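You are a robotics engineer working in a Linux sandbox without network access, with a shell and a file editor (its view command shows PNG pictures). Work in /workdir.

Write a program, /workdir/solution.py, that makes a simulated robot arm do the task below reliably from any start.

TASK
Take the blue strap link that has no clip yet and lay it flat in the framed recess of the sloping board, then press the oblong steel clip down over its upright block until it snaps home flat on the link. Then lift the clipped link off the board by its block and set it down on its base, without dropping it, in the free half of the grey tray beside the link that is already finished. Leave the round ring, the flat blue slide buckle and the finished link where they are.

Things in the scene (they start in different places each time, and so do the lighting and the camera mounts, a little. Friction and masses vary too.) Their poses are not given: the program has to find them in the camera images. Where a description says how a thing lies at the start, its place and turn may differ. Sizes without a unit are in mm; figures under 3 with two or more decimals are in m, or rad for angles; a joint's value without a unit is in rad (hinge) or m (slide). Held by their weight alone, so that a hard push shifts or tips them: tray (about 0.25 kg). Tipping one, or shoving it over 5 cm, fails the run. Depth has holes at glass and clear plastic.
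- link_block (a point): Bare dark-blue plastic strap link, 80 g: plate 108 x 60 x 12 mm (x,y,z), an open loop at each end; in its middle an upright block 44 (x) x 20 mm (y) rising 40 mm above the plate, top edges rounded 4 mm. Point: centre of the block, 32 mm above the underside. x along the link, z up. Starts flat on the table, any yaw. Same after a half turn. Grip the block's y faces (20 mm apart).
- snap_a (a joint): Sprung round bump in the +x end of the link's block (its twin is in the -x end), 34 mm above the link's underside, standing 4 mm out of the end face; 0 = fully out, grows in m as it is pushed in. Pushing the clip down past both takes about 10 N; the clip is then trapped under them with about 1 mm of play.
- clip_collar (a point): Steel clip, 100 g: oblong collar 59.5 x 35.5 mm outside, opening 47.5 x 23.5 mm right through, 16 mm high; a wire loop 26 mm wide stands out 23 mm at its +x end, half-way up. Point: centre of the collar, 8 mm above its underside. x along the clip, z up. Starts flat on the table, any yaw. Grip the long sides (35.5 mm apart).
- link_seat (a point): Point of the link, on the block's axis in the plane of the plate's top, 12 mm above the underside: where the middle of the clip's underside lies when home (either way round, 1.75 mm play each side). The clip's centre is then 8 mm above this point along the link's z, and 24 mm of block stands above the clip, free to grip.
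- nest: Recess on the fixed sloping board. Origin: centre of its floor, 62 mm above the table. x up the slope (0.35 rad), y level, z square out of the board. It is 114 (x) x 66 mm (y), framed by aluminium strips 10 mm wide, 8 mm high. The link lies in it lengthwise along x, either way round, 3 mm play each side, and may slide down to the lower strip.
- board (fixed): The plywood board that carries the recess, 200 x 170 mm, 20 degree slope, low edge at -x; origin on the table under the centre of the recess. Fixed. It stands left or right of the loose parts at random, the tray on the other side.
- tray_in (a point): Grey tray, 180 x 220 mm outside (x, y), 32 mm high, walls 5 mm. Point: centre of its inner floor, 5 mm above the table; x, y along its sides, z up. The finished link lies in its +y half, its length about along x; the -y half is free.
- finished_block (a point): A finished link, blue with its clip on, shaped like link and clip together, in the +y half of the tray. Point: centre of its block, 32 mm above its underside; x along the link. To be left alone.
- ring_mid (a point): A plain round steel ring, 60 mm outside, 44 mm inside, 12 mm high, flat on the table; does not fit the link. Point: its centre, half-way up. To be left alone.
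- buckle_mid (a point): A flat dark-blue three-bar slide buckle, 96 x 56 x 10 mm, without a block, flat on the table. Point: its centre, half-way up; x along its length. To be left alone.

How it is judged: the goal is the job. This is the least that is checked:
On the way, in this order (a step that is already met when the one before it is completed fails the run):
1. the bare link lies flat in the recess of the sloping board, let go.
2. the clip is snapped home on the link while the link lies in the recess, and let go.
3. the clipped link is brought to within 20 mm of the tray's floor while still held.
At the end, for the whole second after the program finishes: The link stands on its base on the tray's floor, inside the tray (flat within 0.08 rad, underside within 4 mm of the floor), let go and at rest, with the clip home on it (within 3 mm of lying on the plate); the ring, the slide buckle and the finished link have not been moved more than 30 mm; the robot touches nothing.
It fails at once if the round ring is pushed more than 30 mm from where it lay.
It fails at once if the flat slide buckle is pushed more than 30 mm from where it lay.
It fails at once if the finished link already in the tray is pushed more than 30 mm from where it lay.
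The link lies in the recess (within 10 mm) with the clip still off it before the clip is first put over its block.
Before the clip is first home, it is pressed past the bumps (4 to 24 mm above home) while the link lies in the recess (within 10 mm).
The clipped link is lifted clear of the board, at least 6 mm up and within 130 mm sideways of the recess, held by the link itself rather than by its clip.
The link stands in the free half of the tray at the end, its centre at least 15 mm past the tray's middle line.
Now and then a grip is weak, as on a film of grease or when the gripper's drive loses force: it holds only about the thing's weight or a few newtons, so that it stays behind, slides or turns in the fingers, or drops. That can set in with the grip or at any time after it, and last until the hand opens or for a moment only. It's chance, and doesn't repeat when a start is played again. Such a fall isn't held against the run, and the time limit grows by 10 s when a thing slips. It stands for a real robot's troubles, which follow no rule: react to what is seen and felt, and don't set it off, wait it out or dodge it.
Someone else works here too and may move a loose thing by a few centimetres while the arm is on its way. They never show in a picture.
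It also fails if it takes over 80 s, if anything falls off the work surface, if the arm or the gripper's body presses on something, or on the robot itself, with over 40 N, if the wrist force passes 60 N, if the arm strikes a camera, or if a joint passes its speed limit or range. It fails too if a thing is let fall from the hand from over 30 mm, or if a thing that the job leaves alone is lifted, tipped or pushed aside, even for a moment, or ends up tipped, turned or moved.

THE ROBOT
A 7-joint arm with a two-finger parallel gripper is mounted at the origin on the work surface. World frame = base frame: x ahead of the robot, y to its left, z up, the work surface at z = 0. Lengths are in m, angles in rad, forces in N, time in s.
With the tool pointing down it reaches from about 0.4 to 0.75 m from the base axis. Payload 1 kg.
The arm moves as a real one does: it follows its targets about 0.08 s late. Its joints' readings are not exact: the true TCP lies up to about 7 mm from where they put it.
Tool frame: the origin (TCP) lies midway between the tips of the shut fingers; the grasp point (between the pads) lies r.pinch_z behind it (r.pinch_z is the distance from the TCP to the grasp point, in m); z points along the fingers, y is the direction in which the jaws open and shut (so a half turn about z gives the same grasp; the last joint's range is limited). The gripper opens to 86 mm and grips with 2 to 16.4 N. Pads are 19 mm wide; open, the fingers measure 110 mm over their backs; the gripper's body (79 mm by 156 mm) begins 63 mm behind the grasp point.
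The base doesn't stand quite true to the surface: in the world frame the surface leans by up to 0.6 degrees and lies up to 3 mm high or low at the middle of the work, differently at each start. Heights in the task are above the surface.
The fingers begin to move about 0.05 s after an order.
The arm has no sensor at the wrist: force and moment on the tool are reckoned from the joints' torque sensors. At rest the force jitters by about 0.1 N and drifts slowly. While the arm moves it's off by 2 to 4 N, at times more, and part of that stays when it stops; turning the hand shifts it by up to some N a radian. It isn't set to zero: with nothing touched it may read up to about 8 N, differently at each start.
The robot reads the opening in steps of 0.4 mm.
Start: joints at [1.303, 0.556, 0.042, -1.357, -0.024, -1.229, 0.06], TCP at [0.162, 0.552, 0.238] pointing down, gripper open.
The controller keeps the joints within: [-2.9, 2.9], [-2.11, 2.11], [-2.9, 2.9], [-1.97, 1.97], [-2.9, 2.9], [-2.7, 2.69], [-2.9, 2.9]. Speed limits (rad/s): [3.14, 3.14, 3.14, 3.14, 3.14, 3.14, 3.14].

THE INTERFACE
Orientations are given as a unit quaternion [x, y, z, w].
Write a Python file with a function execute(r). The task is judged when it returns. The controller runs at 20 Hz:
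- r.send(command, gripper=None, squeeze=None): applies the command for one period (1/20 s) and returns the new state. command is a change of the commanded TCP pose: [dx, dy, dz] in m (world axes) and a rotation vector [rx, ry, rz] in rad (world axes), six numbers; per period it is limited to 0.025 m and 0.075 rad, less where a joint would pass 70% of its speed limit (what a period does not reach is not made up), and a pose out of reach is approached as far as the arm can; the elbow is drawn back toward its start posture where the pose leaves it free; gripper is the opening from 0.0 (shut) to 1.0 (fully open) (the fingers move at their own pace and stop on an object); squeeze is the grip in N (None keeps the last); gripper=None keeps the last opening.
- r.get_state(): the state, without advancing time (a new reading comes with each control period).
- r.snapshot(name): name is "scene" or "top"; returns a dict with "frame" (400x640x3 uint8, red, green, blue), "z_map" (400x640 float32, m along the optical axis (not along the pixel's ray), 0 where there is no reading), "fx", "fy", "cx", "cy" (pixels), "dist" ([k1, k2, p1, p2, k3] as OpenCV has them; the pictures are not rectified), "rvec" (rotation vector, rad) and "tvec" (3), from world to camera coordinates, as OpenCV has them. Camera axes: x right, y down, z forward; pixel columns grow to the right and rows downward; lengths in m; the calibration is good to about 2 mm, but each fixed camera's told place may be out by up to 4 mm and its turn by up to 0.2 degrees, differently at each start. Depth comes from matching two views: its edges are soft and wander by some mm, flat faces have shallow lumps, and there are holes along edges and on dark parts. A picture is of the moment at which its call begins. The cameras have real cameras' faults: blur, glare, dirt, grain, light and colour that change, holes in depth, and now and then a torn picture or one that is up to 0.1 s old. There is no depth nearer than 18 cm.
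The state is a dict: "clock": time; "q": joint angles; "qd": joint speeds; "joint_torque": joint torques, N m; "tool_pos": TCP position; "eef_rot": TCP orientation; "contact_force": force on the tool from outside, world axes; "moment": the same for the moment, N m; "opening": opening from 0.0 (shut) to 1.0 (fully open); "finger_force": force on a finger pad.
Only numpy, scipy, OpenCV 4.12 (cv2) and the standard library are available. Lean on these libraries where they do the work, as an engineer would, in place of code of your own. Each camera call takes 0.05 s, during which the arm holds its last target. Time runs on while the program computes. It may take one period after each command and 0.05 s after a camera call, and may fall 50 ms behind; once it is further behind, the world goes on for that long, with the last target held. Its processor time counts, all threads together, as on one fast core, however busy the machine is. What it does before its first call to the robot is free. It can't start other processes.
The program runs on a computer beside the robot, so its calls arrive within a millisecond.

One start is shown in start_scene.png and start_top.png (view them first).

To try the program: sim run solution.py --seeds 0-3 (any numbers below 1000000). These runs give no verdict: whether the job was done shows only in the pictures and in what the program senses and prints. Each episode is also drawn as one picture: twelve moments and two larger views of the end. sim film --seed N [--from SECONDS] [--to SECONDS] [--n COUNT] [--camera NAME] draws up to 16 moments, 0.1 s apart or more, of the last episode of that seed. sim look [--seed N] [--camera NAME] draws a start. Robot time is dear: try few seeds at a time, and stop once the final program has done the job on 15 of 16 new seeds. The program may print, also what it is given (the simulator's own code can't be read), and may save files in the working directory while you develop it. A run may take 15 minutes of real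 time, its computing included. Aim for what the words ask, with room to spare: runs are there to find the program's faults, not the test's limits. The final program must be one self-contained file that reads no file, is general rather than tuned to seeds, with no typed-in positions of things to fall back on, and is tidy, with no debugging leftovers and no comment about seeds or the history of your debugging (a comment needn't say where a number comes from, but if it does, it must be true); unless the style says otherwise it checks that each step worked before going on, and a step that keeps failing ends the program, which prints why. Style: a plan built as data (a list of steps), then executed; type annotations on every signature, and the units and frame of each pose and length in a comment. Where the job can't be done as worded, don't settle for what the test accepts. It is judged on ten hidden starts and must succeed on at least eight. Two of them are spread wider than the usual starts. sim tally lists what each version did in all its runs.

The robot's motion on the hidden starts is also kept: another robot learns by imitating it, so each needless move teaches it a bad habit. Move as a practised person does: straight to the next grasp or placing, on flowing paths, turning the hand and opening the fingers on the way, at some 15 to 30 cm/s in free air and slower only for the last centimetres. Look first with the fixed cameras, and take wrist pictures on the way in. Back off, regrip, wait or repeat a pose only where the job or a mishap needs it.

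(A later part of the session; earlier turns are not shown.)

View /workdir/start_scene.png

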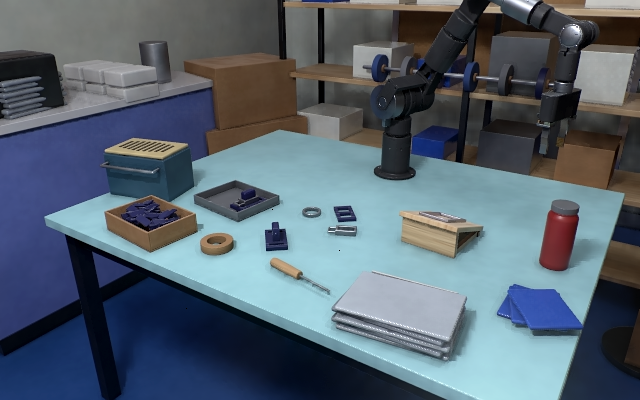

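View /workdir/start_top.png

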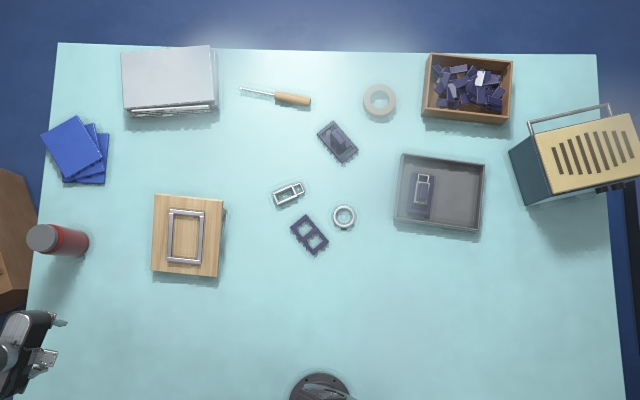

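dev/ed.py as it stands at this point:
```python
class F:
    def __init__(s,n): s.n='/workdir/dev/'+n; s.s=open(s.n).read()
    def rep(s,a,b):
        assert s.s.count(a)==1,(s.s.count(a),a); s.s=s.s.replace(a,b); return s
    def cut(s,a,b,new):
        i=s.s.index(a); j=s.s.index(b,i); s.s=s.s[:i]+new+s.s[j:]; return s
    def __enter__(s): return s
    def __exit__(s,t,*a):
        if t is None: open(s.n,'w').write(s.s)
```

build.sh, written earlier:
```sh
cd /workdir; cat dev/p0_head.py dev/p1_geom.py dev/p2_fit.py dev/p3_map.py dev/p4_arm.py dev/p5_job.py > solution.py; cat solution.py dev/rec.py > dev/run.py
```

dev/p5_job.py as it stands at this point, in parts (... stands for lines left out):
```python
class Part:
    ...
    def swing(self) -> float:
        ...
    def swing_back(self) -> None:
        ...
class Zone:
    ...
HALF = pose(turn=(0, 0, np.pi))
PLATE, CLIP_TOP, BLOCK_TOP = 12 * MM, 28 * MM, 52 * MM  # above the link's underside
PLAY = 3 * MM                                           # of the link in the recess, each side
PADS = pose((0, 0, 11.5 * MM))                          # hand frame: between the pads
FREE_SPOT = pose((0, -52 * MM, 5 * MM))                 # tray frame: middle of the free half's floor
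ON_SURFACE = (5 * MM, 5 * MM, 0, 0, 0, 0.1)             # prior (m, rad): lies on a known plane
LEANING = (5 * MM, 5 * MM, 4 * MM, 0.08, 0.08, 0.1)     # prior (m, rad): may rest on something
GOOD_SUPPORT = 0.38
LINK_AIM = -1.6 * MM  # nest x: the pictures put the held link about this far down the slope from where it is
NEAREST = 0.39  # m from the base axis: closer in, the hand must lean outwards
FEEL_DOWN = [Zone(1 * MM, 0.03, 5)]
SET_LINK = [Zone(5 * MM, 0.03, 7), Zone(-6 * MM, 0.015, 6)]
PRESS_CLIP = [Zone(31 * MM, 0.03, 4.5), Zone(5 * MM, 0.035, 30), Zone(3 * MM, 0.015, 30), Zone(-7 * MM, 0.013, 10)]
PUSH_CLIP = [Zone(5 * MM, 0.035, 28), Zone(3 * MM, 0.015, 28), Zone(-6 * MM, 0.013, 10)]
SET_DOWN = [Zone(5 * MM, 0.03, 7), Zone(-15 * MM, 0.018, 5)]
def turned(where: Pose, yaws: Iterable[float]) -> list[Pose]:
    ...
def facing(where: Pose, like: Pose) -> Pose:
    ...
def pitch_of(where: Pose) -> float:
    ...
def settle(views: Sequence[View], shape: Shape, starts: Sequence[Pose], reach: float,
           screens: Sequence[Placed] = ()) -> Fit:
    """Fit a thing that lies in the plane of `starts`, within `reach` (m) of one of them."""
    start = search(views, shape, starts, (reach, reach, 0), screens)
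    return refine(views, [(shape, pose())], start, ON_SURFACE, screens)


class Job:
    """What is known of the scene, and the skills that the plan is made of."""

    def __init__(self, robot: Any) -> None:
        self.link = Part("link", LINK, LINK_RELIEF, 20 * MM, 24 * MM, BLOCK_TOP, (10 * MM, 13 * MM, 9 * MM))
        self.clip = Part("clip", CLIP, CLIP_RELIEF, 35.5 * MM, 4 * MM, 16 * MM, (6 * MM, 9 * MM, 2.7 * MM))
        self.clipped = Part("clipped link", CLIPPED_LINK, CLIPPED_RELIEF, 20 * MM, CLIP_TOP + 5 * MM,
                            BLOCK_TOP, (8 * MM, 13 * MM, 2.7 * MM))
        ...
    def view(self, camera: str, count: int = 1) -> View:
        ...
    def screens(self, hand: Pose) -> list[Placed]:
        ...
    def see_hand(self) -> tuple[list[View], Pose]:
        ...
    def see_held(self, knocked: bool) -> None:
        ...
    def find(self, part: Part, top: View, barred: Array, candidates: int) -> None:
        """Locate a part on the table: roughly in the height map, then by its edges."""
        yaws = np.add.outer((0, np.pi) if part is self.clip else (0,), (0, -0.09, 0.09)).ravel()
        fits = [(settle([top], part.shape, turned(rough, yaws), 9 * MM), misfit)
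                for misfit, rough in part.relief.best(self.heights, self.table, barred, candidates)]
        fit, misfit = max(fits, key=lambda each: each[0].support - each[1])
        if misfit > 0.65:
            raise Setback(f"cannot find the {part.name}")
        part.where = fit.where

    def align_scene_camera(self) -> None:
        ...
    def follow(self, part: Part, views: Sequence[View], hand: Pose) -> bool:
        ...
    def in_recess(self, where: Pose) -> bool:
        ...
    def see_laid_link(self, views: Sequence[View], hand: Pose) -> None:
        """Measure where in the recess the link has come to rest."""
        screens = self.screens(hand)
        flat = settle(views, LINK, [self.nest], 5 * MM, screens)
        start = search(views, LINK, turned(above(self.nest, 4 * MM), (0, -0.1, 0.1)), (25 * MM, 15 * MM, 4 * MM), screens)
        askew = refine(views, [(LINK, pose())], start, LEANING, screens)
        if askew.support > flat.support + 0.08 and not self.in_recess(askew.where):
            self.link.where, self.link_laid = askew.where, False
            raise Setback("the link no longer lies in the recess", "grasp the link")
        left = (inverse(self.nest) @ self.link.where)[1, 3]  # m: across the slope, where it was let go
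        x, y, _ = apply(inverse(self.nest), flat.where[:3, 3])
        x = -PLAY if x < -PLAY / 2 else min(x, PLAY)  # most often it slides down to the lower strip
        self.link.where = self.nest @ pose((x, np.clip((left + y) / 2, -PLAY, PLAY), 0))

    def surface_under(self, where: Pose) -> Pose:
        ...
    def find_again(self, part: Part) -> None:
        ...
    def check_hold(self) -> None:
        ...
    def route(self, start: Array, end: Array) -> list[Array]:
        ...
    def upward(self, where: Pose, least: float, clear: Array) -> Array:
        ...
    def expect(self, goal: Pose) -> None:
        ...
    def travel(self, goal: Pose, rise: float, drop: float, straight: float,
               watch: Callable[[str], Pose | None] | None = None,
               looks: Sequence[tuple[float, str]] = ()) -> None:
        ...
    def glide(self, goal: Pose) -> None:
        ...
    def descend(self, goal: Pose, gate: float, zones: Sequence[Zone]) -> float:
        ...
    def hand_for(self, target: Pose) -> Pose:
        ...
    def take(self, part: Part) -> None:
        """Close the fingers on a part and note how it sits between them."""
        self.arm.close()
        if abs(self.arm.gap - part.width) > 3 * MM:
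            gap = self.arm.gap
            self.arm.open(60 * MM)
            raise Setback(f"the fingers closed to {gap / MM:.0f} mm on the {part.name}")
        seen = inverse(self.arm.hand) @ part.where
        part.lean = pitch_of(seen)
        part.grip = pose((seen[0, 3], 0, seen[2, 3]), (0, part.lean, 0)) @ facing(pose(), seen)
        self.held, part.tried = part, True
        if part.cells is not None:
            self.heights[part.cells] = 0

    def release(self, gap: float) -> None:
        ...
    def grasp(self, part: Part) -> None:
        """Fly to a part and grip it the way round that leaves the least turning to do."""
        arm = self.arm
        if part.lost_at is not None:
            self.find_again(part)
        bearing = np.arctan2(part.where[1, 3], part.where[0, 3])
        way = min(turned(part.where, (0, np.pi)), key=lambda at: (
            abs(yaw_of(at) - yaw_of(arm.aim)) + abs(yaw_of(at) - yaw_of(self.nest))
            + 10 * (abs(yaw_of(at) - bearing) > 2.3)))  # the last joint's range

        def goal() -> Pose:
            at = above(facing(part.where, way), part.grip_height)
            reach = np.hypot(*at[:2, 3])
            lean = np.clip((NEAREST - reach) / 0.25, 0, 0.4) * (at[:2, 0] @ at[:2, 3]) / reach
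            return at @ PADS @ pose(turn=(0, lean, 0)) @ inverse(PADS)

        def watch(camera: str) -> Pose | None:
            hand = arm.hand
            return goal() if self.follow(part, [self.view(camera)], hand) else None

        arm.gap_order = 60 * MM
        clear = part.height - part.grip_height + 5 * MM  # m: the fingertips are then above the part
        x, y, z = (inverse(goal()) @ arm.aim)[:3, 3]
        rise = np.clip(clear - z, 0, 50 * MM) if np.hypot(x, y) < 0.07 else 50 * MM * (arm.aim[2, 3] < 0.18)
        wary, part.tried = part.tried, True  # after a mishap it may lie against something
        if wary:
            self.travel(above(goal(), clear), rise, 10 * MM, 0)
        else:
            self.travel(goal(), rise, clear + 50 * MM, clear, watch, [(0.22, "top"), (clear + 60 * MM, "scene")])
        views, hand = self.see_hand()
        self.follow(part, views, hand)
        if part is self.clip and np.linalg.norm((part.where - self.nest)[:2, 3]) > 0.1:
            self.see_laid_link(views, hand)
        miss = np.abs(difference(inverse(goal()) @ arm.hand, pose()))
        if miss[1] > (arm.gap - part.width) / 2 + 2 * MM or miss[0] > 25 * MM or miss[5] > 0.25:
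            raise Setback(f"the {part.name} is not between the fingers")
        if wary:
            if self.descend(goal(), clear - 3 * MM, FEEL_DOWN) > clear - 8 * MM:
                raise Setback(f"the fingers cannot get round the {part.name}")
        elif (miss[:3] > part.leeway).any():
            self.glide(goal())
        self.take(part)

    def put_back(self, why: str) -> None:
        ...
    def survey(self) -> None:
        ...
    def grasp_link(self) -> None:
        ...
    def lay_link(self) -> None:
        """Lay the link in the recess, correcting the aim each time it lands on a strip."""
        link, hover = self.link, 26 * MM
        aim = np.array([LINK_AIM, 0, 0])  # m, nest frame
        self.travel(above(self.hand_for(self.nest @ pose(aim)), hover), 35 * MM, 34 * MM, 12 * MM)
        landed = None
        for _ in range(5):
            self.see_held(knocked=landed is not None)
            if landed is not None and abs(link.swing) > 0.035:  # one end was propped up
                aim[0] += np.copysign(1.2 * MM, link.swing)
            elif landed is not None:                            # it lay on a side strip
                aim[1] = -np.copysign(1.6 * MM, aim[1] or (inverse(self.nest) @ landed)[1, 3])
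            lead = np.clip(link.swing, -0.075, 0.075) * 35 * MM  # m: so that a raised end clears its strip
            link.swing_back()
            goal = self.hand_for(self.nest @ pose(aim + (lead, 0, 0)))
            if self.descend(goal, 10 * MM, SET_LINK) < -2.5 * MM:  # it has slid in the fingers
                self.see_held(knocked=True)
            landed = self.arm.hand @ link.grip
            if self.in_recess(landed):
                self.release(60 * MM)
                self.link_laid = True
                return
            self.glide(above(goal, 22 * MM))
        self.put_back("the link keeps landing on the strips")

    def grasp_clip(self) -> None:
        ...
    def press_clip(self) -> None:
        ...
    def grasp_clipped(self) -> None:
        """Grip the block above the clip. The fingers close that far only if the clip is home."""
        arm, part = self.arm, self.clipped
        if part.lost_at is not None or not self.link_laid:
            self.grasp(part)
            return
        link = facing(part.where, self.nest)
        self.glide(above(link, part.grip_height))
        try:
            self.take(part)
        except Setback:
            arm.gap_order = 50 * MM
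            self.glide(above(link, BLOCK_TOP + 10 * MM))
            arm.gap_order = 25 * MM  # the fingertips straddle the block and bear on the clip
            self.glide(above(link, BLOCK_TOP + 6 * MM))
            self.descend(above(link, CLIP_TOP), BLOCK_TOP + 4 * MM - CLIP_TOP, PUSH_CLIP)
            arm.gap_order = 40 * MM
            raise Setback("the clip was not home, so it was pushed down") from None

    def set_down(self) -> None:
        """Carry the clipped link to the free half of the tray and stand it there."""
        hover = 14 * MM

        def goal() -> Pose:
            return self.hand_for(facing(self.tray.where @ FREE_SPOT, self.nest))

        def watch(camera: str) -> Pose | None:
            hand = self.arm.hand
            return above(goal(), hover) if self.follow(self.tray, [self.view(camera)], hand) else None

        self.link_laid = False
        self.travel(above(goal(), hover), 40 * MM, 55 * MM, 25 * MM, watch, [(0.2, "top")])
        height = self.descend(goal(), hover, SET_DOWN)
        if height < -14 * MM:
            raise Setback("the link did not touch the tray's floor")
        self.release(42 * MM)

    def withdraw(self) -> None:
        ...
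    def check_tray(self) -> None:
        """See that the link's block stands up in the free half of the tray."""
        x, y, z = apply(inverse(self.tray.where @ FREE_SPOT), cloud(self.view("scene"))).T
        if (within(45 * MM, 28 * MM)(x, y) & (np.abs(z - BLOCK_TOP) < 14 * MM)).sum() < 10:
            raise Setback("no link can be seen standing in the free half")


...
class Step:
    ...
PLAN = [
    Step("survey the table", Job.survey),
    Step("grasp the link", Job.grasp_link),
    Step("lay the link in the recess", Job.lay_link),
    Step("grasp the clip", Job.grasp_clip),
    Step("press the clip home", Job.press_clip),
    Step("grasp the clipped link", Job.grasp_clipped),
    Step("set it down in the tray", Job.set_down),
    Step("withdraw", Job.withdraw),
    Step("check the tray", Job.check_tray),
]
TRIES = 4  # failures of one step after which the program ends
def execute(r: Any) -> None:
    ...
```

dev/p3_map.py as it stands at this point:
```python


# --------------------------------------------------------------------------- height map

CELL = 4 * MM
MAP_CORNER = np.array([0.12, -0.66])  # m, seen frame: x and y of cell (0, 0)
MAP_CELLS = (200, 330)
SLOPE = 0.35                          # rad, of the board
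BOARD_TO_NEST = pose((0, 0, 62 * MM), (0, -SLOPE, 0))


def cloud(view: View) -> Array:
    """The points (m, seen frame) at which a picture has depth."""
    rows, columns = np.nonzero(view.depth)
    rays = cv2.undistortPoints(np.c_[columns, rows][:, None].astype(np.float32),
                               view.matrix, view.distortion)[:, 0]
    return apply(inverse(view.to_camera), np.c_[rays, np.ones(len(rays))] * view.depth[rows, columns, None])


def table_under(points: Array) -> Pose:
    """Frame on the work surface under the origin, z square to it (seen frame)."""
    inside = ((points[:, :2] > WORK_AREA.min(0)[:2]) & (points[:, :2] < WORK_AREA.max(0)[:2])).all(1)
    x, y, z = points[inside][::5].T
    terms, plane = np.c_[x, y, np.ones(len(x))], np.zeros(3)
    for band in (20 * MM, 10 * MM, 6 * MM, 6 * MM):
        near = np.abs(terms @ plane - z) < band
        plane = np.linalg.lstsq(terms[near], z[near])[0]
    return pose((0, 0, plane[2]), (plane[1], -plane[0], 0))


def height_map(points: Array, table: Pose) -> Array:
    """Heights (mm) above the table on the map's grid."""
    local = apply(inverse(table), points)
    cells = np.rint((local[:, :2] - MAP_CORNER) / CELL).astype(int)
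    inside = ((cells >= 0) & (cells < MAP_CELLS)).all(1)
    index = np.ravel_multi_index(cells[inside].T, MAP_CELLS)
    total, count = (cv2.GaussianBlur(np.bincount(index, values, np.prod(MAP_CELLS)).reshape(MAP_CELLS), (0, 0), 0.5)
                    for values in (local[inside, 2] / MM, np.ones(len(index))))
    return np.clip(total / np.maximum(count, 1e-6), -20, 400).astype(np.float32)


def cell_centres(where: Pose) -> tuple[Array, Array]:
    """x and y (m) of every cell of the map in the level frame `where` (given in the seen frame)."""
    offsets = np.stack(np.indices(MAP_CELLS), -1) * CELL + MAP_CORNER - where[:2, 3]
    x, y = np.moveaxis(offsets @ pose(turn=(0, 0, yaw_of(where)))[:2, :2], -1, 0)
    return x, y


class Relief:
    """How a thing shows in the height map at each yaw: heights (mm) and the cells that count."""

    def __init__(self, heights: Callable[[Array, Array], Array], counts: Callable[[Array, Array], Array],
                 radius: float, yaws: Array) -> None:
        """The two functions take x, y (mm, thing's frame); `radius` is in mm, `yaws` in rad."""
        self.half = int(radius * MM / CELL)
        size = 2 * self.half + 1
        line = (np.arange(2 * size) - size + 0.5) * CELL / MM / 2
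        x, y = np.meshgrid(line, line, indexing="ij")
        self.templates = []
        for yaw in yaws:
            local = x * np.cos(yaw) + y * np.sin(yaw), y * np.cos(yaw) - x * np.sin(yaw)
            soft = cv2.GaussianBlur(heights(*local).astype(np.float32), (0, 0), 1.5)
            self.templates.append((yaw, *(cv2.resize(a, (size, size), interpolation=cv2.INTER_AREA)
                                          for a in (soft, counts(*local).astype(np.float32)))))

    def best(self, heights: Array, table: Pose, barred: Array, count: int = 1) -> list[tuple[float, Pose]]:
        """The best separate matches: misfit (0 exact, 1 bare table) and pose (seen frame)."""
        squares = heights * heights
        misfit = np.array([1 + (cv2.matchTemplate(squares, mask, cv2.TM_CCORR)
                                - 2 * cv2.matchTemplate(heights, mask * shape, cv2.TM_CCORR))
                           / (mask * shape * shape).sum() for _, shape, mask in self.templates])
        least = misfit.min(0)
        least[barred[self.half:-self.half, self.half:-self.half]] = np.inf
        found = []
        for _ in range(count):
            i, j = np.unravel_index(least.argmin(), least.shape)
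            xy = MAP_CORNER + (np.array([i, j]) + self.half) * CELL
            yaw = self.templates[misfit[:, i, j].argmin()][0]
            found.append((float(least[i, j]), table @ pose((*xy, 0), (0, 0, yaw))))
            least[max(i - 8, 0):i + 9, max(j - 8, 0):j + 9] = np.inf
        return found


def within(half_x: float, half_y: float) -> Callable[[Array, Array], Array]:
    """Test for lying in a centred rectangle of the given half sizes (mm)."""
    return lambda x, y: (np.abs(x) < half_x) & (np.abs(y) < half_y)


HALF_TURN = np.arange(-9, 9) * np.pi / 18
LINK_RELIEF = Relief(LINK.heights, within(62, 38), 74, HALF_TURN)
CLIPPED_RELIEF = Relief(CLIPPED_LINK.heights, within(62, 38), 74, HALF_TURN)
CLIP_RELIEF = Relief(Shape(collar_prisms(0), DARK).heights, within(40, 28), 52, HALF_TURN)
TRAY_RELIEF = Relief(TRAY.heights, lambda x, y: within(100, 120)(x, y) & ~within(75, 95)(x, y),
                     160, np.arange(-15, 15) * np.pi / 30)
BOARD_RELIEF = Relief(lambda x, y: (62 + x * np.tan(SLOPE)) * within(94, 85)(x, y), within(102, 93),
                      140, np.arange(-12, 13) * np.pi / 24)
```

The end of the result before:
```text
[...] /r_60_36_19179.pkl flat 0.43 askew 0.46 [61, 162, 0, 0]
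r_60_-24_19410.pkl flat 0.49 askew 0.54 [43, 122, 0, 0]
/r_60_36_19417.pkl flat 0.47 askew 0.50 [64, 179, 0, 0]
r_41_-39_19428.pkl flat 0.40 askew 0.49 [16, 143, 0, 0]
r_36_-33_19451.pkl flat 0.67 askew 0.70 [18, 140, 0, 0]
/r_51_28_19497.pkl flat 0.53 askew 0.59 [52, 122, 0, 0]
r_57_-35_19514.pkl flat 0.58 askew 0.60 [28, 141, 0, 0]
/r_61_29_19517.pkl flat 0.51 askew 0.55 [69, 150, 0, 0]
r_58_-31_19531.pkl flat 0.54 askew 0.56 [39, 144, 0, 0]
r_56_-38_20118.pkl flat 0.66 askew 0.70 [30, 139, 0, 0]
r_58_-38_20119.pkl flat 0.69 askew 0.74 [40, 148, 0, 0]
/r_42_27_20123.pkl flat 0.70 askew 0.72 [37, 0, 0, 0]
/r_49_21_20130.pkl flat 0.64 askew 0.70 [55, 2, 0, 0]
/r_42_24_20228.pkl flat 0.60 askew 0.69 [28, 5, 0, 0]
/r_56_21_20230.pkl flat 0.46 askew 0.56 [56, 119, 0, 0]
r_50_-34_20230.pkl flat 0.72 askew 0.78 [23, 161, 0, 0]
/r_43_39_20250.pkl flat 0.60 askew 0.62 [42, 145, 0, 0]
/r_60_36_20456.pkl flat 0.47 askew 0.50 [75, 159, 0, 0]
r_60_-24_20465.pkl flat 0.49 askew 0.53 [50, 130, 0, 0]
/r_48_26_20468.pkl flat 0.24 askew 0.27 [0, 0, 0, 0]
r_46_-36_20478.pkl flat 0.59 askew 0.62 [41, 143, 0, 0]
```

```bash
cd /workdir/dev && python3 - <<'E'
from ed import F
with F('p5_job.py') as f:
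    f.rep('''class Job:
''','''def block_stands(views: Sequence[View], link: Pose) -> bool:
    """Whether the depth shows the top of the block of a link that stands at about `link`."""
    x, y, z = apply(inverse(link), np.vstack([cloud(view) for view in views])).T
    return bool((within(x, y, 45 * MM, 28 * MM) & (np.abs(z - BLOCK_TOP) < 14 * MM)).sum() >= 10)


class Job:
''')
    f.cut('''        x, y, z = apply(inverse(self.tray.where @ FREE_SPOT)''','''            raise Setback("no link can''','''        if not block_stands([self.view("scene")], self.tray.where @ FREE_SPOT):
''')
    f.rep('''        left = (inverse(self.nest)''','''        if flat.support < GOOD_SUPPORT and not block_stands(views, self.nest):
            self.link.lost_at, self.link_laid = self.nest[:3, 3], False
            raise Setback("the recess is empty", "grasp the link")
        left = (inverse(self.nest)''')
    f.rep("            self.glide(above(goal, 22 * MM))\n","            self.glide(above(goal, 32 * MM))  # clear of its own shadow for the next look\n")
    f.rep('''        """Close the fingers on a part and note how it sits between them."""
        self.arm.close()
''','''        """Check that the fingers have closed on a part and note how it sits between them."""
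''')
    f.rep('''            self.glide(goal())
        self.take(part)''','''            self.glide(goal())
        arm.close()
        self.take(part)''')
    f.cut('''        try:
            self.take(part)''','    def set_down','''        arm.close()
        if arm.gap > part.width + 3 * MM:
            arm.open(50 * MM)
            self.glide(above(link, BLOCK_TOP + 10 * MM))
            arm.gap_order = 25 * MM  # the fingertips straddle the block and bear on the clip
            self.glide(above(link, BLOCK_TOP + 6 * MM))
            self.descend(above(link, CLIP_TOP), BLOCK_TOP + 4 * MM - CLIP_TOP, PUSH_CLIP)
            arm.gap_order = 40 * MM
            raise Setback("the clip was not home, so it was pushed down")
        self.take(part)

''')
import re
for n in('p3_map.py','p5_job.py'):
    with F(n) as f:
        f.s=re.sub(r'within\(([^()]*)\)\(x, y\)',r'within(x, y, \1)',f.s)
E
grep -n 'within\|lambda' p*.py
```

```text
p3_map.py:84:def within(half_x: float, half_y: float) -> Callable[[Array, Array], Array]:
p3_map.py:86:    return lambda x, y: (np.abs(x) < half_x) & (np.abs(y) < half_y)
p3_map.py:90:LINK_RELIEF = Relief(LINK.heights, within(62, 38), 74, HALF_TURN)
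p3_map.py:91:CLIPPED_RELIEF = Relief(CLIPPED_LINK.heights, within(62, 38), 74, HALF_TURN)
p3_map.py:92:CLIP_RELIEF = Relief(Shape(collar_prisms(0), DARK).heights, within(40, 28), 52, HALF_TURN)
p3_map.py:93:TRAY_RELIEF = Relief(TRAY.heights, lambda x, y: within(x, y, 100, 120) & ~within(x, y, 75, 95),
p3_map.py:95:BOARD_RELIEF = Relief(lambda x, y: (62 + x * np.tan(SLOPE)) * within(x, y, 94, 85), within(102, 93),
p5_job.py:75:    """Fit a thing that lies in the plane of `starts`, within `reach` (m) of one of them."""
p5_job.py:83:    return bool((within(x, y, 45 * MM, 28 * MM) & (np.abs(z - BLOCK_TOP) < 14 * MM)).sum() >= 10)
p5_job.py:157:        fit, misfit = max(fits, key=lambda each: each[0].support - each[1])
p5_job.py:213:        if within(x, y, 0.094, 0.085):
p5_job.py:215:        return above(where, 5 * MM * within(0.085, 0.105)(*apply(inverse(self.tray.where), where[:3, 3])[:2]))
p5_job.py:237:            fresh[within(0.058, 0.034)(*cell_centres(above(link, 20 * MM)))] = 0
p5_job.py:247:        fit, _ = max(fits, key=lambda each: each[0].support - each[1] / 2)
p5_job.py:264:            heights[within(0.022, 0.012)(*cell_centres(above(self.nest, BLOCK_TOP)))] = 118
p5_job.py:395:        way = min(turned(part.where, (0, np.pi)), key=lambda at: (
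p5_job.py:460:        barred |= within(0.1, 0.09)(*cell_centres(board))
p5_job.py:463:        inside = within(x, y, 0.08, 0.1)
p5_job.py:466:        barred |= within(x, y, 0.1, 0.12)
p5_job.py:468:        self.find(self.clip, top, barred | within(0.06, 0.04)(*cell_centres(self.link.where)), 3)
p5_job.py:470:        self.link.cells = within(0.064, 0.04)(*cell_centres(self.link.where))
p5_job.py:471:        self.clip.cells = within(0.05, 0.028)(*cell_centres(self.clip.where @ pose((0.011, 0, 0))))
```

```bash
cd /workdir/dev && python3 - <<'E'
from ed import F
import re
with F('p3_map.py') as f:
    f.rep('''class Relief:''','''def within(x: Array, y: Array, half_x: float, half_y: float) -> Array:
    """Which points lie in the centred rectangle of the given half sizes (all in one unit)."""
    return (np.abs(x) < half_x) & (np.abs(y) < half_y)


def covered(where: Pose, half_x: float, half_y: float) -> Array:
    """The cells of the map under a rectangle of the given half sizes (m) centred on `where`."""
    return within(*cell_centres(where), half_x, half_y)


class Relief:''')
    f.cut('    def __init__(self, heights: Callable','        size = 2','''    def __init__(self, heights: Callable[[Array, Array], Array], yaws: Array,
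                 outer: tuple[float, float], inner: tuple[float, float] = (0, 0)) -> None:
        """`heights` takes x, y (mm, part frame); the cells that count lie between the rectangles
        of half sizes `outer` and `inner` (mm); `yaws` are in rad."""
        self.half = int(np.ceil(np.hypot(*outer) * MM / CELL))  # cells
''')
    f.rep('''            self.templates.append((yaw, *(cv2.resize(a, (size, size), interpolation=cv2.INTER_AREA)
                                          for a in (soft, counts(*local).astype(np.float32)))))''','''            counts = (within(*local, *outer) & ~within(*local, *inner)).astype(np.float32)
            self.templates.append((yaw, *(cv2.resize(a, (size, size), interpolation=cv2.INTER_AREA)
                                          for a in (soft, counts))))''')
    i=f.s.index('def within(half_x'); f.s=f.s[:i]+'''def board_heights(x: Array, y: Array) -> Array:
    """Height (mm) of the board over the points x, y (mm, level frame under the recess)."""
    return (62 + x * np.tan(SLOPE)) * within(x, y, 94, 85)


HALF_TURN = np.arange(-9, 9) * np.pi / 18
LINK_RELIEF = Relief(LINK.heights, HALF_TURN, (62, 38))
CLIPPED_RELIEF = Relief(CLIPPED_LINK.heights, HALF_TURN, (62, 38))
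CLIP_RELIEF = Relief(Shape(collar_prisms(0), DARK).heights, HALF_TURN, (40, 28))
TRAY_RELIEF = Relief(TRAY.heights, np.arange(-15, 15) * np.pi / 30, (100, 120), (75, 95))
BOARD_RELIEF = Relief(board_heights, np.arange(-12, 13) * np.pi / 24, (102, 93))
'''
    f.rep("BOARD_TO_NEST = pose((0, 0, 62 * MM), (0, -SLOPE, 0))","BOARD_TO_NEST = pose((0, 0, 62 * MM), (0, -SLOPE, 0))  # nest, in the level frame under it")
with F('p5_job.py') as f:
    f.rep("within(0.085, 0.105)(*apply(inverse(self.tray.where), where[:3, 3])[:2]))","within(x, y, 0.085, 0.105))")
    f.rep("        return above(where, 5 * MM * within","        x, y, _ = apply(inverse(self.tray.where), where[:3, 3])\n        return above(where, 5 * MM * within")
    f.s=re.sub(r'within\(([^()]*)\)\(\*cell_centres\((.*?)\)\)(\]|$|, 3\))',r'covered(\2, \1)\3',f.s,flags=re.M)
    f.rep('''        fits = [(settle([top], part.shape, turned(rough, yaws), 9 * MM), misfit)
                for misfit, rough in part.relief.best(self.heights, self.table, barred, candidates)]
        fit, misfit = max(fits, key=lambda each: each[0].support - each[1])
        if misfit > 0.65:
            raise Setback(f"cannot find the {part.name}")
        part.where = fit.where
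''','''        misfits, places = zip(*part.relief.best(self.heights, self.table, barred, candidates))
        fits = [settle([top], part.shape, turned(place, yaws), 9 * MM) for place in places]
        best = np.argmax([fit.support - misfit for fit, misfit in zip(fits, misfits)])
        if misfits[best] > 0.65:
            raise Setback(f"cannot find the {part.name}")
        part.where = fits[best].where
''')
    f.rep("        fit, _ = max(fits, key=lambda each: each[0].support - each[1] / 2)\n","        fit, _ = fits[np.argmax([fit.support - misfit / 2 for fit, misfit in fits])]\n")
    f.cut("        way = min(turned(part.where","        def goal","""        ways = turned(part.where, (0, np.pi))
        yaws = np.array([yaw_of(way) for way in ways])
        turning = np.abs(yaws - yaw_of(arm.aim)) + np.abs(yaws - yaw_of(self.nest))
        way = ways[np.argmin(turning + 10 * (np.abs(yaws - bearing) > 2.3))]  # within the last joint's range

""")
E
sh build.sh; awk 'length>112{print FILENAME": "FNR": "length}' p*.py; cat p5_job.py
```

```text
p2_fit.py: 123: 124
p3_map.py: 37: 116
p4_arm.py: 167: 113
p4_arm.py: 178: 120
p5_job.py: 53: 115
p5_job.py: 196: 122
p5_job.py: 269: 115
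p5_job.py: 419: 113


# --------------------------------------------------------------------------- the job

@dataclass(eq=False)
class Part:
    """A loose thing; lengths in m."""
    name: str
    shape: Shape
    relief: Relief
    width: float = 0.0         # between the faces that are gripped
    grip_height: float = 0.0   # of the fingertips above its underside
    height: float = 0.0
    leeway: Sequence[float] = (0, 0, 0)        # how far off a grasp may be, along its own axes
    where: Pose = field(default_factory=pose)  # seen frame: where it last lay
    grip: Pose = field(default_factory=pose)   # hand frame, while it is held
    lean: float = 0.0                          # rad: its pitch in the hand when it was gripped
    lost_at: Array | None = None               # seen frame: where it left the fingers
    tried: bool = False                        # whether the hand has gone for it before
    cells: Array | None = None                 # of the height map, that it covers at the start

    @property
    def swing(self) -> float:
        """Angle (rad) by which it has turned about the pads since it was gripped."""
        return pitch_of(self.grip) - self.lean

    def swing_back(self) -> None:
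        """Count on it turning back square between the pads as it lands."""
        self.grip = PADS @ pose(turn=(0, -self.swing, 0)) @ inverse(PADS) @ self.grip


@dataclass(frozen=True)
class Zone:
    """A stretch of a guarded descent."""
    floor: float  # m above the goal at which it ends
    speed: float  # m/s
    force: float  # N at which the descent stops


HALF = pose(turn=(0, 0, np.pi))
PLATE, CLIP_TOP, BLOCK_TOP = 12 * MM, 28 * MM, 52 * MM  # above the link's underside
PLAY = 3 * MM                                           # of the link in the recess, each side
PADS = pose((0, 0, 11.5 * MM))                          # hand frame: between the pads
FREE_SPOT = pose((0, -52 * MM, 5 * MM))                 # tray frame: middle of the free half's floor
ON_SURFACE = (5 * MM, 5 * MM, 0, 0, 0, 0.1)             # prior (m, rad): lies on a known plane
LEANING = (5 * MM, 5 * MM, 4 * MM, 0.08, 0.08, 0.1)     # prior (m, rad): may rest on something
GOOD_SUPPORT = 0.38
LINK_AIM = -1.6 * MM  # nest x: the pictures put the held link about this far down the slope from where it is
NEAREST = 0.39  # m from the base axis: closer in, the hand must lean outwards

FEEL_DOWN = [Zone(1 * MM, 0.03, 5)]
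SET_LINK = [Zone(5 * MM, 0.03, 7), Zone(-6 * MM, 0.015, 6)]
PRESS_CLIP = [Zone(31 * MM, 0.03, 4.5), Zone(5 * MM, 0.035, 30), Zone(3 * MM, 0.015, 30), Zone(-7 * MM, 0.013, 10)]
PUSH_CLIP = [Zone(5 * MM, 0.035, 28), Zone(3 * MM, 0.015, 28), Zone(-6 * MM, 0.013, 10)]
SET_DOWN = [Zone(5 * MM, 0.03, 7), Zone(-15 * MM, 0.018, 5)]


def turned(where: Pose, yaws: Iterable[float]) -> list[Pose]:
    """`where` turned about its own z by each of `yaws` (rad)."""
    return [where @ pose(turn=(0, 0, yaw)) for yaw in yaws]


def facing(where: Pose, like: Pose) -> Pose:
    """`where` or its half turn about z, whichever has its x axis nearer that of `like`."""
    return where if where[:3, 0] @ like[:3, 0] >= 0 else where @ HALF


def pitch_of(where: Pose) -> float:
    """Lean (rad) of the z axis of `where` about its parent's y."""
    return float(np.arctan2(where[0, 2], where[2, 2]))


def settle(views: Sequence[View], shape: Shape, starts: Sequence[Pose], reach: float,
           screens: Sequence[Placed] = ()) -> Fit:
    """Fit a thing that lies in the plane of `starts`, within `reach` (m) of one of them."""
    start = search(views, shape, starts, (reach, reach, 0), screens)
    return refine(views, [(shape, pose())], start, ON_SURFACE, screens)


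def block_stands(views: Sequence[View], link: Pose) -> bool:
    """Whether the depth shows the top of the block of a link that stands at about `link`."""
    x, y, z = apply(inverse(link), np.vstack([cloud(view) for view in views])).T
    return bool((within(x, y, 45 * MM, 28 * MM) & (np.abs(z - BLOCK_TOP) < 14 * MM)).sum() >= 10)


class Job:
    """What is known of the scene, and the skills that the plan is made of."""

    def __init__(self, robot: Any) -> None:
        self.link = Part("link", LINK, LINK_RELIEF, 20 * MM, 24 * MM, BLOCK_TOP, (10 * MM, 13 * MM, 9 * MM))
        self.clip = Part("clip", CLIP, CLIP_RELIEF, 35.5 * MM, 4 * MM, 16 * MM, (6 * MM, 9 * MM, 2.7 * MM))
        self.clipped = Part("clipped link", CLIPPED_LINK, CLIPPED_RELIEF, 20 * MM, CLIP_TOP + 5 * MM,
                            BLOCK_TOP, (8 * MM, 13 * MM, 2.7 * MM))
        self.tray = Part("tray", TRAY, TRAY_RELIEF)
        self.held: Part | None = None
        self.link_laid = False           # a link lies in the recess
        self.table = self.nest = pose()  # seen frame
        self.corrections = {"top": pose(), "scene": pose()}
        self.heights = np.zeros(MAP_CELLS, np.float32)  # mm above the table
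        self.sightings: list[tuple[Array, Array]] = []  # places of the hand and its offsets there, m
        self.arm = Arm(robot)

    # ---- seeing

    def view(self, camera: str, count: int = 1) -> View:
        """A picture, or the median of several."""
        shots = [self.arm.look(camera) for _ in range(count)]
        shot = dict(shots[0])
        if count > 1:
            depths = np.array([each["z_map"] for each in shots])
            shot["z_map"] = (depths.sum(0) / np.maximum((depths > 0).sum(0), 1)).astype(np.float32)
            shot["frame"] = np.sort([each["frame"] for each in shots], axis=0)[count // 2]
        return View(shot, self.corrections[camera])

    def screens(self, hand: Pose) -> list[Placed]:
        """The hand at `hand` (seen frame), as shapes that hide things."""
        return [(HAND, hand), (fingers(round(self.arm.gap / (2 * MM)) * 2), hand)]

    def see_hand(self) -> tuple[list[View], Pose]:
        """Picture the resting hand with both cameras and measure where it is (seen frame)."""
        for _ in range(3):
            before = self.arm.hand
            scene = self.view("scene")
            hand = moved(before, difference(self.arm.hand, before) / 2)
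            views = [scene, self.view("top")]
            start = search(views, HAND, [shifted(hand, -self.arm.offset)], (16 * MM,) * 3)
            fit = refine(views, [(HAND, pose())], start, (5 * MM,) * 3 + (0,) * 3)
            if fit.support > GOOD_SUPPORT:
                self.arm.offset = self.arm.offset + (fit.where - hand)[:3, 3]
                self.sightings.append((fit.where[:3, 3], self.arm.offset))
                return views, fit.where
        return views, hand

    def see_held(self, knocked: bool) -> None:
        """Measure how the held part sits in the hand.

        Unless it was `knocked`, it takes clear evidence to believe that it has slid or swung.
        """
        views, hand = self.see_hand()
        part, pads, screens = self.held, hand @ PADS, self.screens(hand)
        between = inverse(PADS) @ part.grip
        between[1, 3] = 0  # the fingers centre it
        placed = [(part.shape, between)]
        fit = refine(views, placed, pads, (2 * MM, 1 * MM, 1.5 * MM, 0, 0.01, 0.005), screens)
        swung = [pads @ pose(turn=(0, pitch, 0)) @ between for pitch in np.arange(-7, 8) * 0.08]
        start = search(views, part.shape, swung, (9 * MM, 1.5 * MM, 15 * MM), screens) @ inverse(between)
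        slipped = refine(views, placed, start, (4 * MM, 1 * MM, 4 * MM, 0, 0.08, 0.005), screens)
        if slipped.support > fit.support + (0.02 if knocked else 0.12):
            fit = slipped
        part.grip = inverse(hand) @ fit.where @ between

    def find(self, part: Part, top: View, barred: Array, candidates: int) -> None:
        """Locate a part on the table: roughly in the height map, then by its edges."""
        yaws = np.add.outer((0, np.pi) if part is self.clip else (0,), (0, -0.09, 0.09)).ravel()
        misfits, places = zip(*part.relief.best(self.heights, self.table, barred, candidates))
        fits = [settle([top], part.shape, turned(place, yaws), 9 * MM) for place in places]
        best = np.argmax([fit.support - misfit for fit, misfit in zip(fits, misfits)])
        if misfits[best] > 0.65:
            raise Setback(f"cannot find the {part.name}")
        part.where = fits[best].where

    def align_scene_camera(self) -> None:
        """Correct the scene camera's told pose so that it shows things where the top one does."""
        self.corrections["scene"] = pose()
        scene = self.view("scene", 3)
        centre = inverse(scene.to_camera)  # the camera's axes, at the link
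        centre[:3, 3] = self.link.where[:3, 3]
        things = [(LINK, self.link.where), (CLIP, self.clip.where), (NEST, self.nest)]
        shifts = [(search([scene], shape, [at], (13 * MM,) * 3) - at)[:3, 3] for shape, at in things]
        across = np.median(np.array(shifts) @ centre[:3, :2], axis=0)
        fit = refine([scene], [(shape, inverse(centre) @ at) for shape, at in things],
                     centre @ pose((*across, 0)), (5 * MM,) * 3 + (0.004,) * 3)
        if fit.support < 0.3:
            raise Setback("the two cameras do not agree")
        self.corrections["scene"] = fit.where @ inverse(centre)

    def follow(self, part: Part, views: Sequence[View], hand: Pose) -> bool:
        """Check whether someone has moved a part; if so, note its new place."""
        screens = self.screens(hand)
        stay = refine(views, [(part.shape, pose())], part.where, (1.5 * MM, 1.5 * MM, 0, 0, 0, 0.02), screens)
        best = settle(views, part.shape, turned(part.where, np.arange(-5, 6) * 0.1), 55 * MM, screens)
        if best.support < max(GOOD_SUPPORT, stay.support + 0.08):
            return False
        part.where = best.where
        return True

    def in_recess(self, where: Pose) -> bool:
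        """Whether a link at `where` (seen frame) lies flat in the recess."""
        error = difference(inverse(self.nest) @ facing(where, self.nest), pose())
        return bool((np.abs(error) < (8 * MM, 5 * MM, 3.2 * MM, 0.07, 0.05, 0.08)).all())

    def see_laid_link(self, views: Sequence[View], hand: Pose) -> None:
        """Measure where in the recess the link has come to rest."""
        screens = self.screens(hand)
        flat = settle(views, LINK, [self.nest], 5 * MM, screens)
        start = search(views, LINK, turned(above(self.nest, 4 * MM), (0, -0.1, 0.1)), (25 * MM, 15 * MM, 4 * MM), screens)
        askew = refine(views, [(LINK, pose())], start, LEANING, screens)
        if askew.support > flat.support + 0.08 and not self.in_recess(askew.where):
            self.link.where, self.link_laid = askew.where, False
            raise Setback("the link no longer lies in the recess", "grasp the link")
        if flat.support < GOOD_SUPPORT and not block_stands(views, self.nest):
            self.link.lost_at, self.link_laid = self.nest[:3, 3], False
            raise Setback("the recess is empty", "grasp the link")
        left = (inverse(self.nest) @ self.link.where)[1, 3]  # m: across the slope, where it was let go
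        x, y, _ = apply(inverse(self.nest), flat.where[:3, 3])
        x = -PLAY if x < -PLAY / 2 else min(x, PLAY)  # most often it slides down to the lower strip
        self.link.where = self.nest @ pose((x, np.clip((left + y) / 2, -PLAY, PLAY), 0))

    def surface_under(self, where: Pose) -> Pose:
        """The level pose `where` (seen frame) set on what lies there: board, tray or table."""
        board = self.nest @ inverse(BOARD_TO_NEST)
        x, y, _ = apply(inverse(board), where[:3, 3])
        if within(x, y, 0.094, 0.085):
            return self.nest @ pose((x / np.cos(SLOPE), y, 4 * MM), (0, 0, yaw_of(where) - yaw_of(board)))
        x, y, _ = apply(inverse(self.tray.where), where[:3, 3])
        return above(where, 5 * MM * within(x, y, 0.085, 0.105))

    def find_again(self, part: Part) -> None:
        """Locate a part that slipped out of the fingers."""
        arm = self.arm
        arm.gap_order = 60 * MM
        arm.brake()
        if np.linalg.norm((part.lost_at - part.where[:3, 3])[:2]) < 45 * MM:  # it hardly left its place
            fit = settle([self.view("scene"), self.view("top")], part.shape,
                         turned(part.where, np.arange(-3, 4) * 0.1), 30 * MM, self.screens(arm.hand))
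            if fit.support > 0.45:
                part.where, part.lost_at = fit.where, None
                return
        bearing = min(np.arctan2(part.lost_at[1], part.lost_at[0]) + 0.55, 1.35)
        aside = pose((0.52 * np.cos(bearing), 0.52 * np.sin(bearing), 0.19), (0, 0, bearing / 2))
        self.travel(aside, 30 * MM, 0, 0)  # out of the top camera's way
        views = [self.view("top", 3), self.view("scene")]
        fresh = height_map(cloud(views[0]), self.table) - self.heights
        x, y = cell_centres(pose(part.lost_at))
        fits = []
        if part is self.clip and self.link_laid:  # it may hang on the block
            link = self.link.where
            fresh[covered(above(link, 20 * MM), 0.058, 0.034)] = 0
            starts = [above(link, 40 * MM) @ pose(turn=(0, pitch, 0)) @ way
                      for pitch in np.arange(-5, 6) * 0.1 for way in (pose(), HALF)]
            start = search(views, CLIP, starts, (12 * MM, 3 * MM, 15 * MM), [(LINK, link)])
            fits.append((refine(views, [(CLIP, pose())], start, LEANING, [(LINK, link)]), 0.4))
        for misfit, rough in part.relief.best(np.clip(fresh, -5, 70), self.table, np.hypot(x, y) > 0.25, 3):
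            starts = turned(self.surface_under(rough), np.add.outer((0, np.pi), np.arange(-2, 3) * 0.1).ravel())
            flat = settle(views, part.shape, starts, 27 * MM)
            leaning = refine(views, [(part.shape, pose())], flat.where, LEANING)
            fits.append((leaning if leaning.support > flat.support + 0.04 else flat, misfit))
        fit, _ = fits[np.argmax([fit.support - misfit / 2 for fit, misfit in fits])]
        if fit.support < 0.35:
            raise Setback(f"the {part.name} does not lie flat anywhere in sight")
        part.where, part.lost_at = fit.where, None

    # ---- moving

    def check_hold(self) -> None:
        part = self.held
        if part is not None and self.arm.gap < part.width - 4 * MM:
            part.lost_at, self.held = self.arm.hand[:3, 3], None
            raise Setback(f"the {part.name} slipped out of the fingers", f"grasp the {part.name}")

    def route(self, start: Array, end: Array) -> list[Array]:
        """Corners (m, seen frame) of the lowest taut line from `start` to `end` that clears everything."""
        heights = np.minimum(cv2.medianBlur(self.heights, 3), 130)  # anything taller is the arm itself
        if self.link_laid:
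            heights[covered(above(self.nest, BLOCK_TOP), 0.022, 0.012)] = 118
        radius, hang = (65 * MM, -self.held.grip[2, 3]) if self.held else (45 * MM, 0.0)
< truncated lines 275-315 >
...e's pause
            arm.step(path.at(time))
            self.check_hold()
            if arm.clock - begun > 0.35:  # by now clear of whatever the hand was touching
                force = (arm.forces[-1] + arm.forces[-2]) / 2
                usual = force if usual is None else 0.9 * usual + 0.1 * force
                if np.linalg.norm(force - usual) > 12:
                    arm.step(above(arm.hand, 3 * MM))
                    raise Setback("the hand ran into something")
            if looking:
                changed = watch(looks.pop(0)[1])
                if changed is not None:
                    velocity, goal = pace * path.velocity(time), changed
                    ahead = arm.aim[:3, 3] + velocity * (0.14, 0.14, 0.07)
                    height = np.clip((ahead - goal[:3, 3]) @ goal[:3, 2], straight + 12 * MM, drop)
                    corners = [ahead, above(goal, height)[:3, 3]]
                    if path.left(time) > 0.15:
                        corners = self.route(*corners)
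                    path, time = Path(arm.aim, corners, goal, np.linalg.norm(velocity), (0, straight)), 0.0

    def glide(self, goal: Pose) -> None:
        """Move the hand straight to `goal`, and see that it reaches that height."""
        path = Path(self.arm.aim, [], goal)
        for time in np.arange(PERIOD, path.times[-1] + 0.6, PERIOD):
            self.arm.step(path.at(time))
            self.check_hold()
            if time > path.times[-1] and abs((inverse(goal) @ self.arm.hand)[2, 3]) < 1.5 * MM:
                break

    def descend(self, goal: Pose, gate: float, zones: Sequence[Zone]) -> float:
        """Go down the z axis of `goal` until a zone's force is felt; return the height (m) there.

        Round the height `gate` (m) the hand slows to a crawl while it is off that axis.
        """
        arm, axis = self.arm, goal[:3, 2]
        height = (inverse(goal) @ arm.aim)[2, 3]
        aside = difference(arm.aim, above(goal, height))
        blend = max(0.2, np.linalg.norm(aside[:3]) / 0.025, np.linalg.norm(aside[3:]) / 0.3)  # s
        rest, speed, start = np.mean(arm.forces, 0), 0.0, arm.clock
        while True:
            local = inverse(goal) @ arm.hand
            now = local[2, 3]
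            zone = next((zone for zone in zones if now > zone.floor), None)
            push = ((arm.forces[-1] + arm.forces[-2]) / 2 - rest) @ axis
            if zone is None or push > zone.force or height < now - 12 * MM:
                arm.relax()
                return now
            share = min(1.0, (arm.clock - start + PERIOD) / blend)
            wanted = next((zone for zone in zones if height > zone.floor), zones[-1]).speed
            if now > gate:
                rest = 0.8 * rest + 0.2 * arm.forces[-1]
            if gate - 2 * MM < height < gate + 4 * MM and arm.clock - start < blend + 2:
                wanted *= np.interp(np.hypot(*local[:2, 3]), (1.2 * MM, 2 * MM), (1, 0.08))
            speed = min(wanted, speed + 0.3 * PERIOD)
            height -= speed * PERIOD
            arm.step(moved(above(goal, height), aside * (1 - share * share * (3 - 2 * share))),
                     touching=True, steady=arm.clock - start > blend + 0.25)
            self.check_hold()

    def hand_for(self, target: Pose) -> Pose:
        """Hand pose that puts the held part at `target`, either way round (both seen frame)."""
        return facing(target, target @ self.held.grip) @ inverse(self.held.grip)

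    # ---- skills

    def take(self, part: Part) -> None:
        """Check that the fingers have closed on a part and note how it sits between them."""
        if abs(self.arm.gap - part.width) > 3 * MM:
            gap = self.arm.gap
            self.arm.open(60 * MM)
            raise Setback(f"the fingers closed to {gap / MM:.0f} mm on the {part.name}")
        seen = inverse(self.arm.hand) @ part.where
        part.lean = pitch_of(seen)
        part.grip = pose((seen[0, 3], 0, seen[2, 3]), (0, part.lean, 0)) @ facing(pose(), seen)
        self.held, part.tried = part, True
        if part.cells is not None:
            self.heights[part.cells] = 0

    def release(self, gap: float) -> None:
        """Open the fingers to `gap` (m) and note where the part was left."""
        self.held.where, self.held = self.arm.hand @ self.held.grip, None
        self.arm.open(gap)

    def grasp(self, part: Part) -> None:
        """Fly to a part and grip it the way round that leaves the least turning to do."""
        arm = self.arm
        if part.lost_at is not None:
            self.find_again(part)
        bearing = np.arctan2(part.where[1, 3], part.where[0, 3])
        ways = turned(part.where, (0, np.pi))
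        yaws = np.array([yaw_of(way) for way in ways])
        turning = np.abs(yaws - yaw_of(arm.aim)) + np.abs(yaws - yaw_of(self.nest))
        way = ways[np.argmin(turning + 10 * (np.abs(yaws - bearing) > 2.3))]  # within the last joint's range

        def goal() -> Pose:
            at = above(facing(part.where, way), part.grip_height)
            reach = np.hypot(*at[:2, 3])
            lean = np.clip((NEAREST - reach) / 0.25, 0, 0.4) * (at[:2, 0] @ at[:2, 3]) / reach
            return at @ PADS @ pose(turn=(0, lean, 0)) @ inverse(PADS)

        def watch(camera: str) -> Pose | None:
            hand = arm.hand
            return goal() if self.follow(part, [self.view(camera)], hand) else None

        arm.gap_order = 60 * MM
        clear = part.height - part.grip_height + 5 * MM  # m: the fingertips are then above the part
        x, y, z = (inverse(goal()) @ arm.aim)[:3, 3]
        rise = np.clip(clear - z, 0, 50 * MM) if np.hypot(x, y) < 0.07 else 50 * MM * (arm.aim[2, 3] < 0.18)
        wary, part.tried = part.tried, True  # after a mishap it may lie against something
        if wary:
            self.travel(above(goal(), clear), rise, 10 * MM, 0)
        else:
            self.travel(goal(), rise, clear + 50 * MM, clear, watch, [(0.22, "top"), (clear + 60 * MM, "scene")])
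        views, hand = self.see_hand()
        self.follow(part, views, hand)
        if part is self.clip and np.linalg.norm((part.where - self.nest)[:2, 3]) > 0.1:
            self.see_laid_link(views, hand)
        miss = np.abs(difference(inverse(goal()) @ arm.hand, pose()))
        if miss[1] > (arm.gap - part.width) / 2 + 2 * MM or miss[0] > 25 * MM or miss[5] > 0.25:
            raise Setback(f"the {part.name} is not between the fingers")
        if wary:
            if self.descend(goal(), clear - 3 * MM, FEEL_DOWN) > clear - 8 * MM:
                raise Setback(f"the fingers cannot get round the {part.name}")
        elif (miss[:3] > part.leeway).any():
            self.glide(goal())
        arm.close()
        self.take(part)

    def put_back(self, why: str) -> None:
        """Return the held part to where it was picked up, to be gripped afresh."""
        part, place = self.held, self.held.where
        goal = self.hand_for(place)
        if abs(yaw_of(goal) - yaw_of(self.nest)) > np.pi / 2:
            goal = self.hand_for(place @ HALF)
        self.travel(above(goal, 30 * MM), 30 * MM, 30 * MM, 10 * MM)
        self.descend(goal, 30 * MM, SET_DOWN)
        self.release(60 * MM)
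        part.where, part.lost_at = facing(place, part.where), self.arm.hand[:3, 3]
        raise Setback(why, f"grasp the {part.name}")

    def survey(self) -> None:
        """Find everything from above, then line the scene camera up with the top one."""
        top = self.view("top", 3)
        points = cloud(top)
        self.table = table_under(points)
        self.heights = height_map(points, self.table)
        barred = np.abs(np.hypot(*cell_centres(pose())) - 0.575) > 0.27  # out of reach
        misfit, board = BOARD_RELIEF.best(self.heights, self.table, barred)[0]
        if misfit > 0.2:
            raise Setback("cannot find the board")
        starts = [start @ BOARD_TO_NEST for start in turned(board, np.arange(-3, 4) * 0.035)]
        board = search([top], NEST, starts, (14 * MM, 14 * MM, 0)) @ inverse(BOARD_TO_NEST)
        board = self.table @ pose((*apply(inverse(self.table), board[:3, 3])[:2], 0), (0, 0, yaw_of(board)))
        board = refine([top], [(NEST, BOARD_TO_NEST)], board, ON_SURFACE).where
        self.nest = board @ BOARD_TO_NEST
        barred |= covered(board, 0.1, 0.09)
        self.find(self.tray, top, barred, 1)
        x, y = cell_centres(self.tray.where)
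        inside = within(x, y, 0.08, 0.1)
        if self.heights[inside & (y < 0)].mean() > self.heights[inside & (y > 0)].mean():
            self.tray.where = self.tray.where @ HALF  # the finished link marks the +y half
        barred |= within(x, y, 0.1, 0.12)
        self.find(self.link, top, barred, 1)
        self.find(self.clip, top, barred | covered(self.link.where, 0.06, 0.04), 3)
        self.align_scene_camera()
        self.link.cells = covered(self.link.where, 0.064, 0.04)
        self.clip.cells = covered(self.clip.where @ pose((0.011, 0, 0)), 0.05, 0.028)

    def grasp_link(self) -> None:
        self.grasp(self.link)

    def lay_link(self) -> None:
        """Lay the link in the recess, correcting the aim each time it lands on a strip."""
        link, hover = self.link, 26 * MM
        aim = np.array([LINK_AIM, 0, 0])  # m, nest frame
        self.travel(above(self.hand_for(self.nest @ pose(aim)), hover), 35 * MM, 34 * MM, 12 * MM)
        landed = None
        for _ in range(5):
            self.see_held(knocked=landed is not None)
            if landed is not None and abs(link.swing) > 0.035:  # one end was propped up
                aim[0] += np.copysign(1.2 * MM, link.swing)
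            elif landed is not None:                            # it lay on a side strip
                aim[1] = -np.copysign(1.6 * MM, aim[1] or (inverse(self.nest) @ landed)[1, 3])
            lead = np.clip(link.swing, -0.075, 0.075) * 35 * MM  # m: so that a raised end clears its strip
            link.swing_back()
            goal = self.hand_for(self.nest @ pose(aim + (lead, 0, 0)))
            if self.descend(goal, 10 * MM, SET_LINK) < -2.5 * MM:  # it has slid in the fingers
                self.see_held(knocked=True)
            landed = self.arm.hand @ link.grip
            if self.in_recess(landed):
                self.release(60 * MM)
                self.link_laid = True
                return
            self.glide(above(goal, 32 * MM))  # clear of its own shadow for the next look
        self.put_back("the link keeps landing on the strips")

    def grasp_clip(self) -> None:
        self.grasp(self.clip)

    def press_clip(self) -> None:
        """Thread the clip over the block and press it past the bumps down to the plate."""
        seat = above(facing(self.link.where, self.nest), PLATE)
        entry = BLOCK_TOP - PLATE
        self.travel(above(self.hand_for(seat), entry + 13 * MM), 35 * MM, 35 * MM, 12 * MM)
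        for attempt, shift in enumerate([(0.6 * MM, 0), (2 * MM, 1 * MM), (-1 * MM, -1 * MM)]):  # link frame
            self.see_held(knocked=attempt > 0)
            if abs(self.clip.swing) > 0.45:
                self.put_back("the clip has turned in the fingers")
            if abs(self.clip.swing) < 0.06:
                self.clip.swing_back()
            goal = self.hand_for(seat @ pose((*shift, 0)))
            height = self.descend(goal, entry + 3 * MM, PRESS_CLIP)
            if height < 28 * MM:
                self.release(50 * MM)
                self.clipped.where = self.link.where
                return
            self.glide(above(goal, entry + 12 * MM))
        self.put_back("the clip keeps catching on the block")

    def grasp_clipped(self) -> None:
        """Grip the block above the clip. The fingers close that far only if the clip is home."""
        arm, part = self.arm, self.clipped
        if part.lost_at is not None or not self.link_laid:
            self.grasp(part)
            return
        link = facing(part.where, self.nest)
        self.glide(above(link, part.grip_height))
        arm.close()
        if arm.gap > part.width + 3 * MM:
            arm.open(50 * MM)
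            self.glide(above(link, BLOCK_TOP + 10 * MM))
            arm.gap_order = 25 * MM  # the fingertips straddle the block and bear on the clip
            self.glide(above(link, BLOCK_TOP + 6 * MM))
            self.descend(above(link, CLIP_TOP), BLOCK_TOP + 4 * MM - CLIP_TOP, PUSH_CLIP)
            arm.gap_order = 40 * MM
            raise Setback("the clip was not home, so it was pushed down")
        self.take(part)

    def set_down(self) -> None:
        """Carry the clipped link to the free half of the tray and stand it there."""
        hover = 14 * MM

        def goal() -> Pose:
            return self.hand_for(facing(self.tray.where @ FREE_SPOT, self.nest))

        def watch(camera: str) -> Pose | None:
            hand = self.arm.hand
            return above(goal(), hover) if self.follow(self.tray, [self.view(camera)], hand) else None

        self.link_laid = False
        self.travel(above(goal(), hover), 40 * MM, 55 * MM, 25 * MM, watch, [(0.2, "top")])
        height = self.descend(goal(), hover, SET_DOWN)
        if height < -14 * MM:
            raise Setback("the link did not touch the tray's floor")
        self.release(42 * MM)

    def withdraw(self) -> None:
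        self.glide(above(self.arm.aim, 55 * MM))

    def check_tray(self) -> None:
        """See that the link's block stands up in the free half of the tray."""
        if not block_stands([self.view("scene")], self.tray.where @ FREE_SPOT):
            raise Setback("no link can be seen standing in the free half")


@dataclass(frozen=True)
class Step:
    name: str
    action: Callable[[Job], None]


PLAN = [
    Step("survey the table", Job.survey),
    Step("grasp the link", Job.grasp_link),
    Step("lay the link in the recess", Job.lay_link),
    Step("grasp the clip", Job.grasp_clip),
    Step("press the clip home", Job.press_clip),
    Step("grasp the clipped link", Job.grasp_clipped),
    Step("set it down in the tray", Job.set_down),
    Step("withdraw", Job.withdraw),
    Step("check the tray", Job.check_tray),
]
TRIES = 4  # failures of one step after which the program ends


def execute(r: Any) -> None:
    """Carry out the plan, going back to the step that a setback names."""
    job = Job(r)
    names = [step.name for step in PLAN]
    failures = dict.fromkeys(names, 0)
    index = 0
    while index < len(PLAN):
        step = PLAN[index]
        try:
            step.action(job)
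            print(f"{job.arm.clock:5.1f} s  done: {step.name}")
            index += 1
        except Setback as setback:
            print(f"{job.arm.clock:5.1f} s  could not {step.name}: {setback}")
            failures[step.name] += 1
            if failures[step.name] == TRIES:
                print(f"Giving up: '{step.name}' failed {TRIES} times, last because {setback}.")
                return
            index = names.index(setback.resume or step.name)
```

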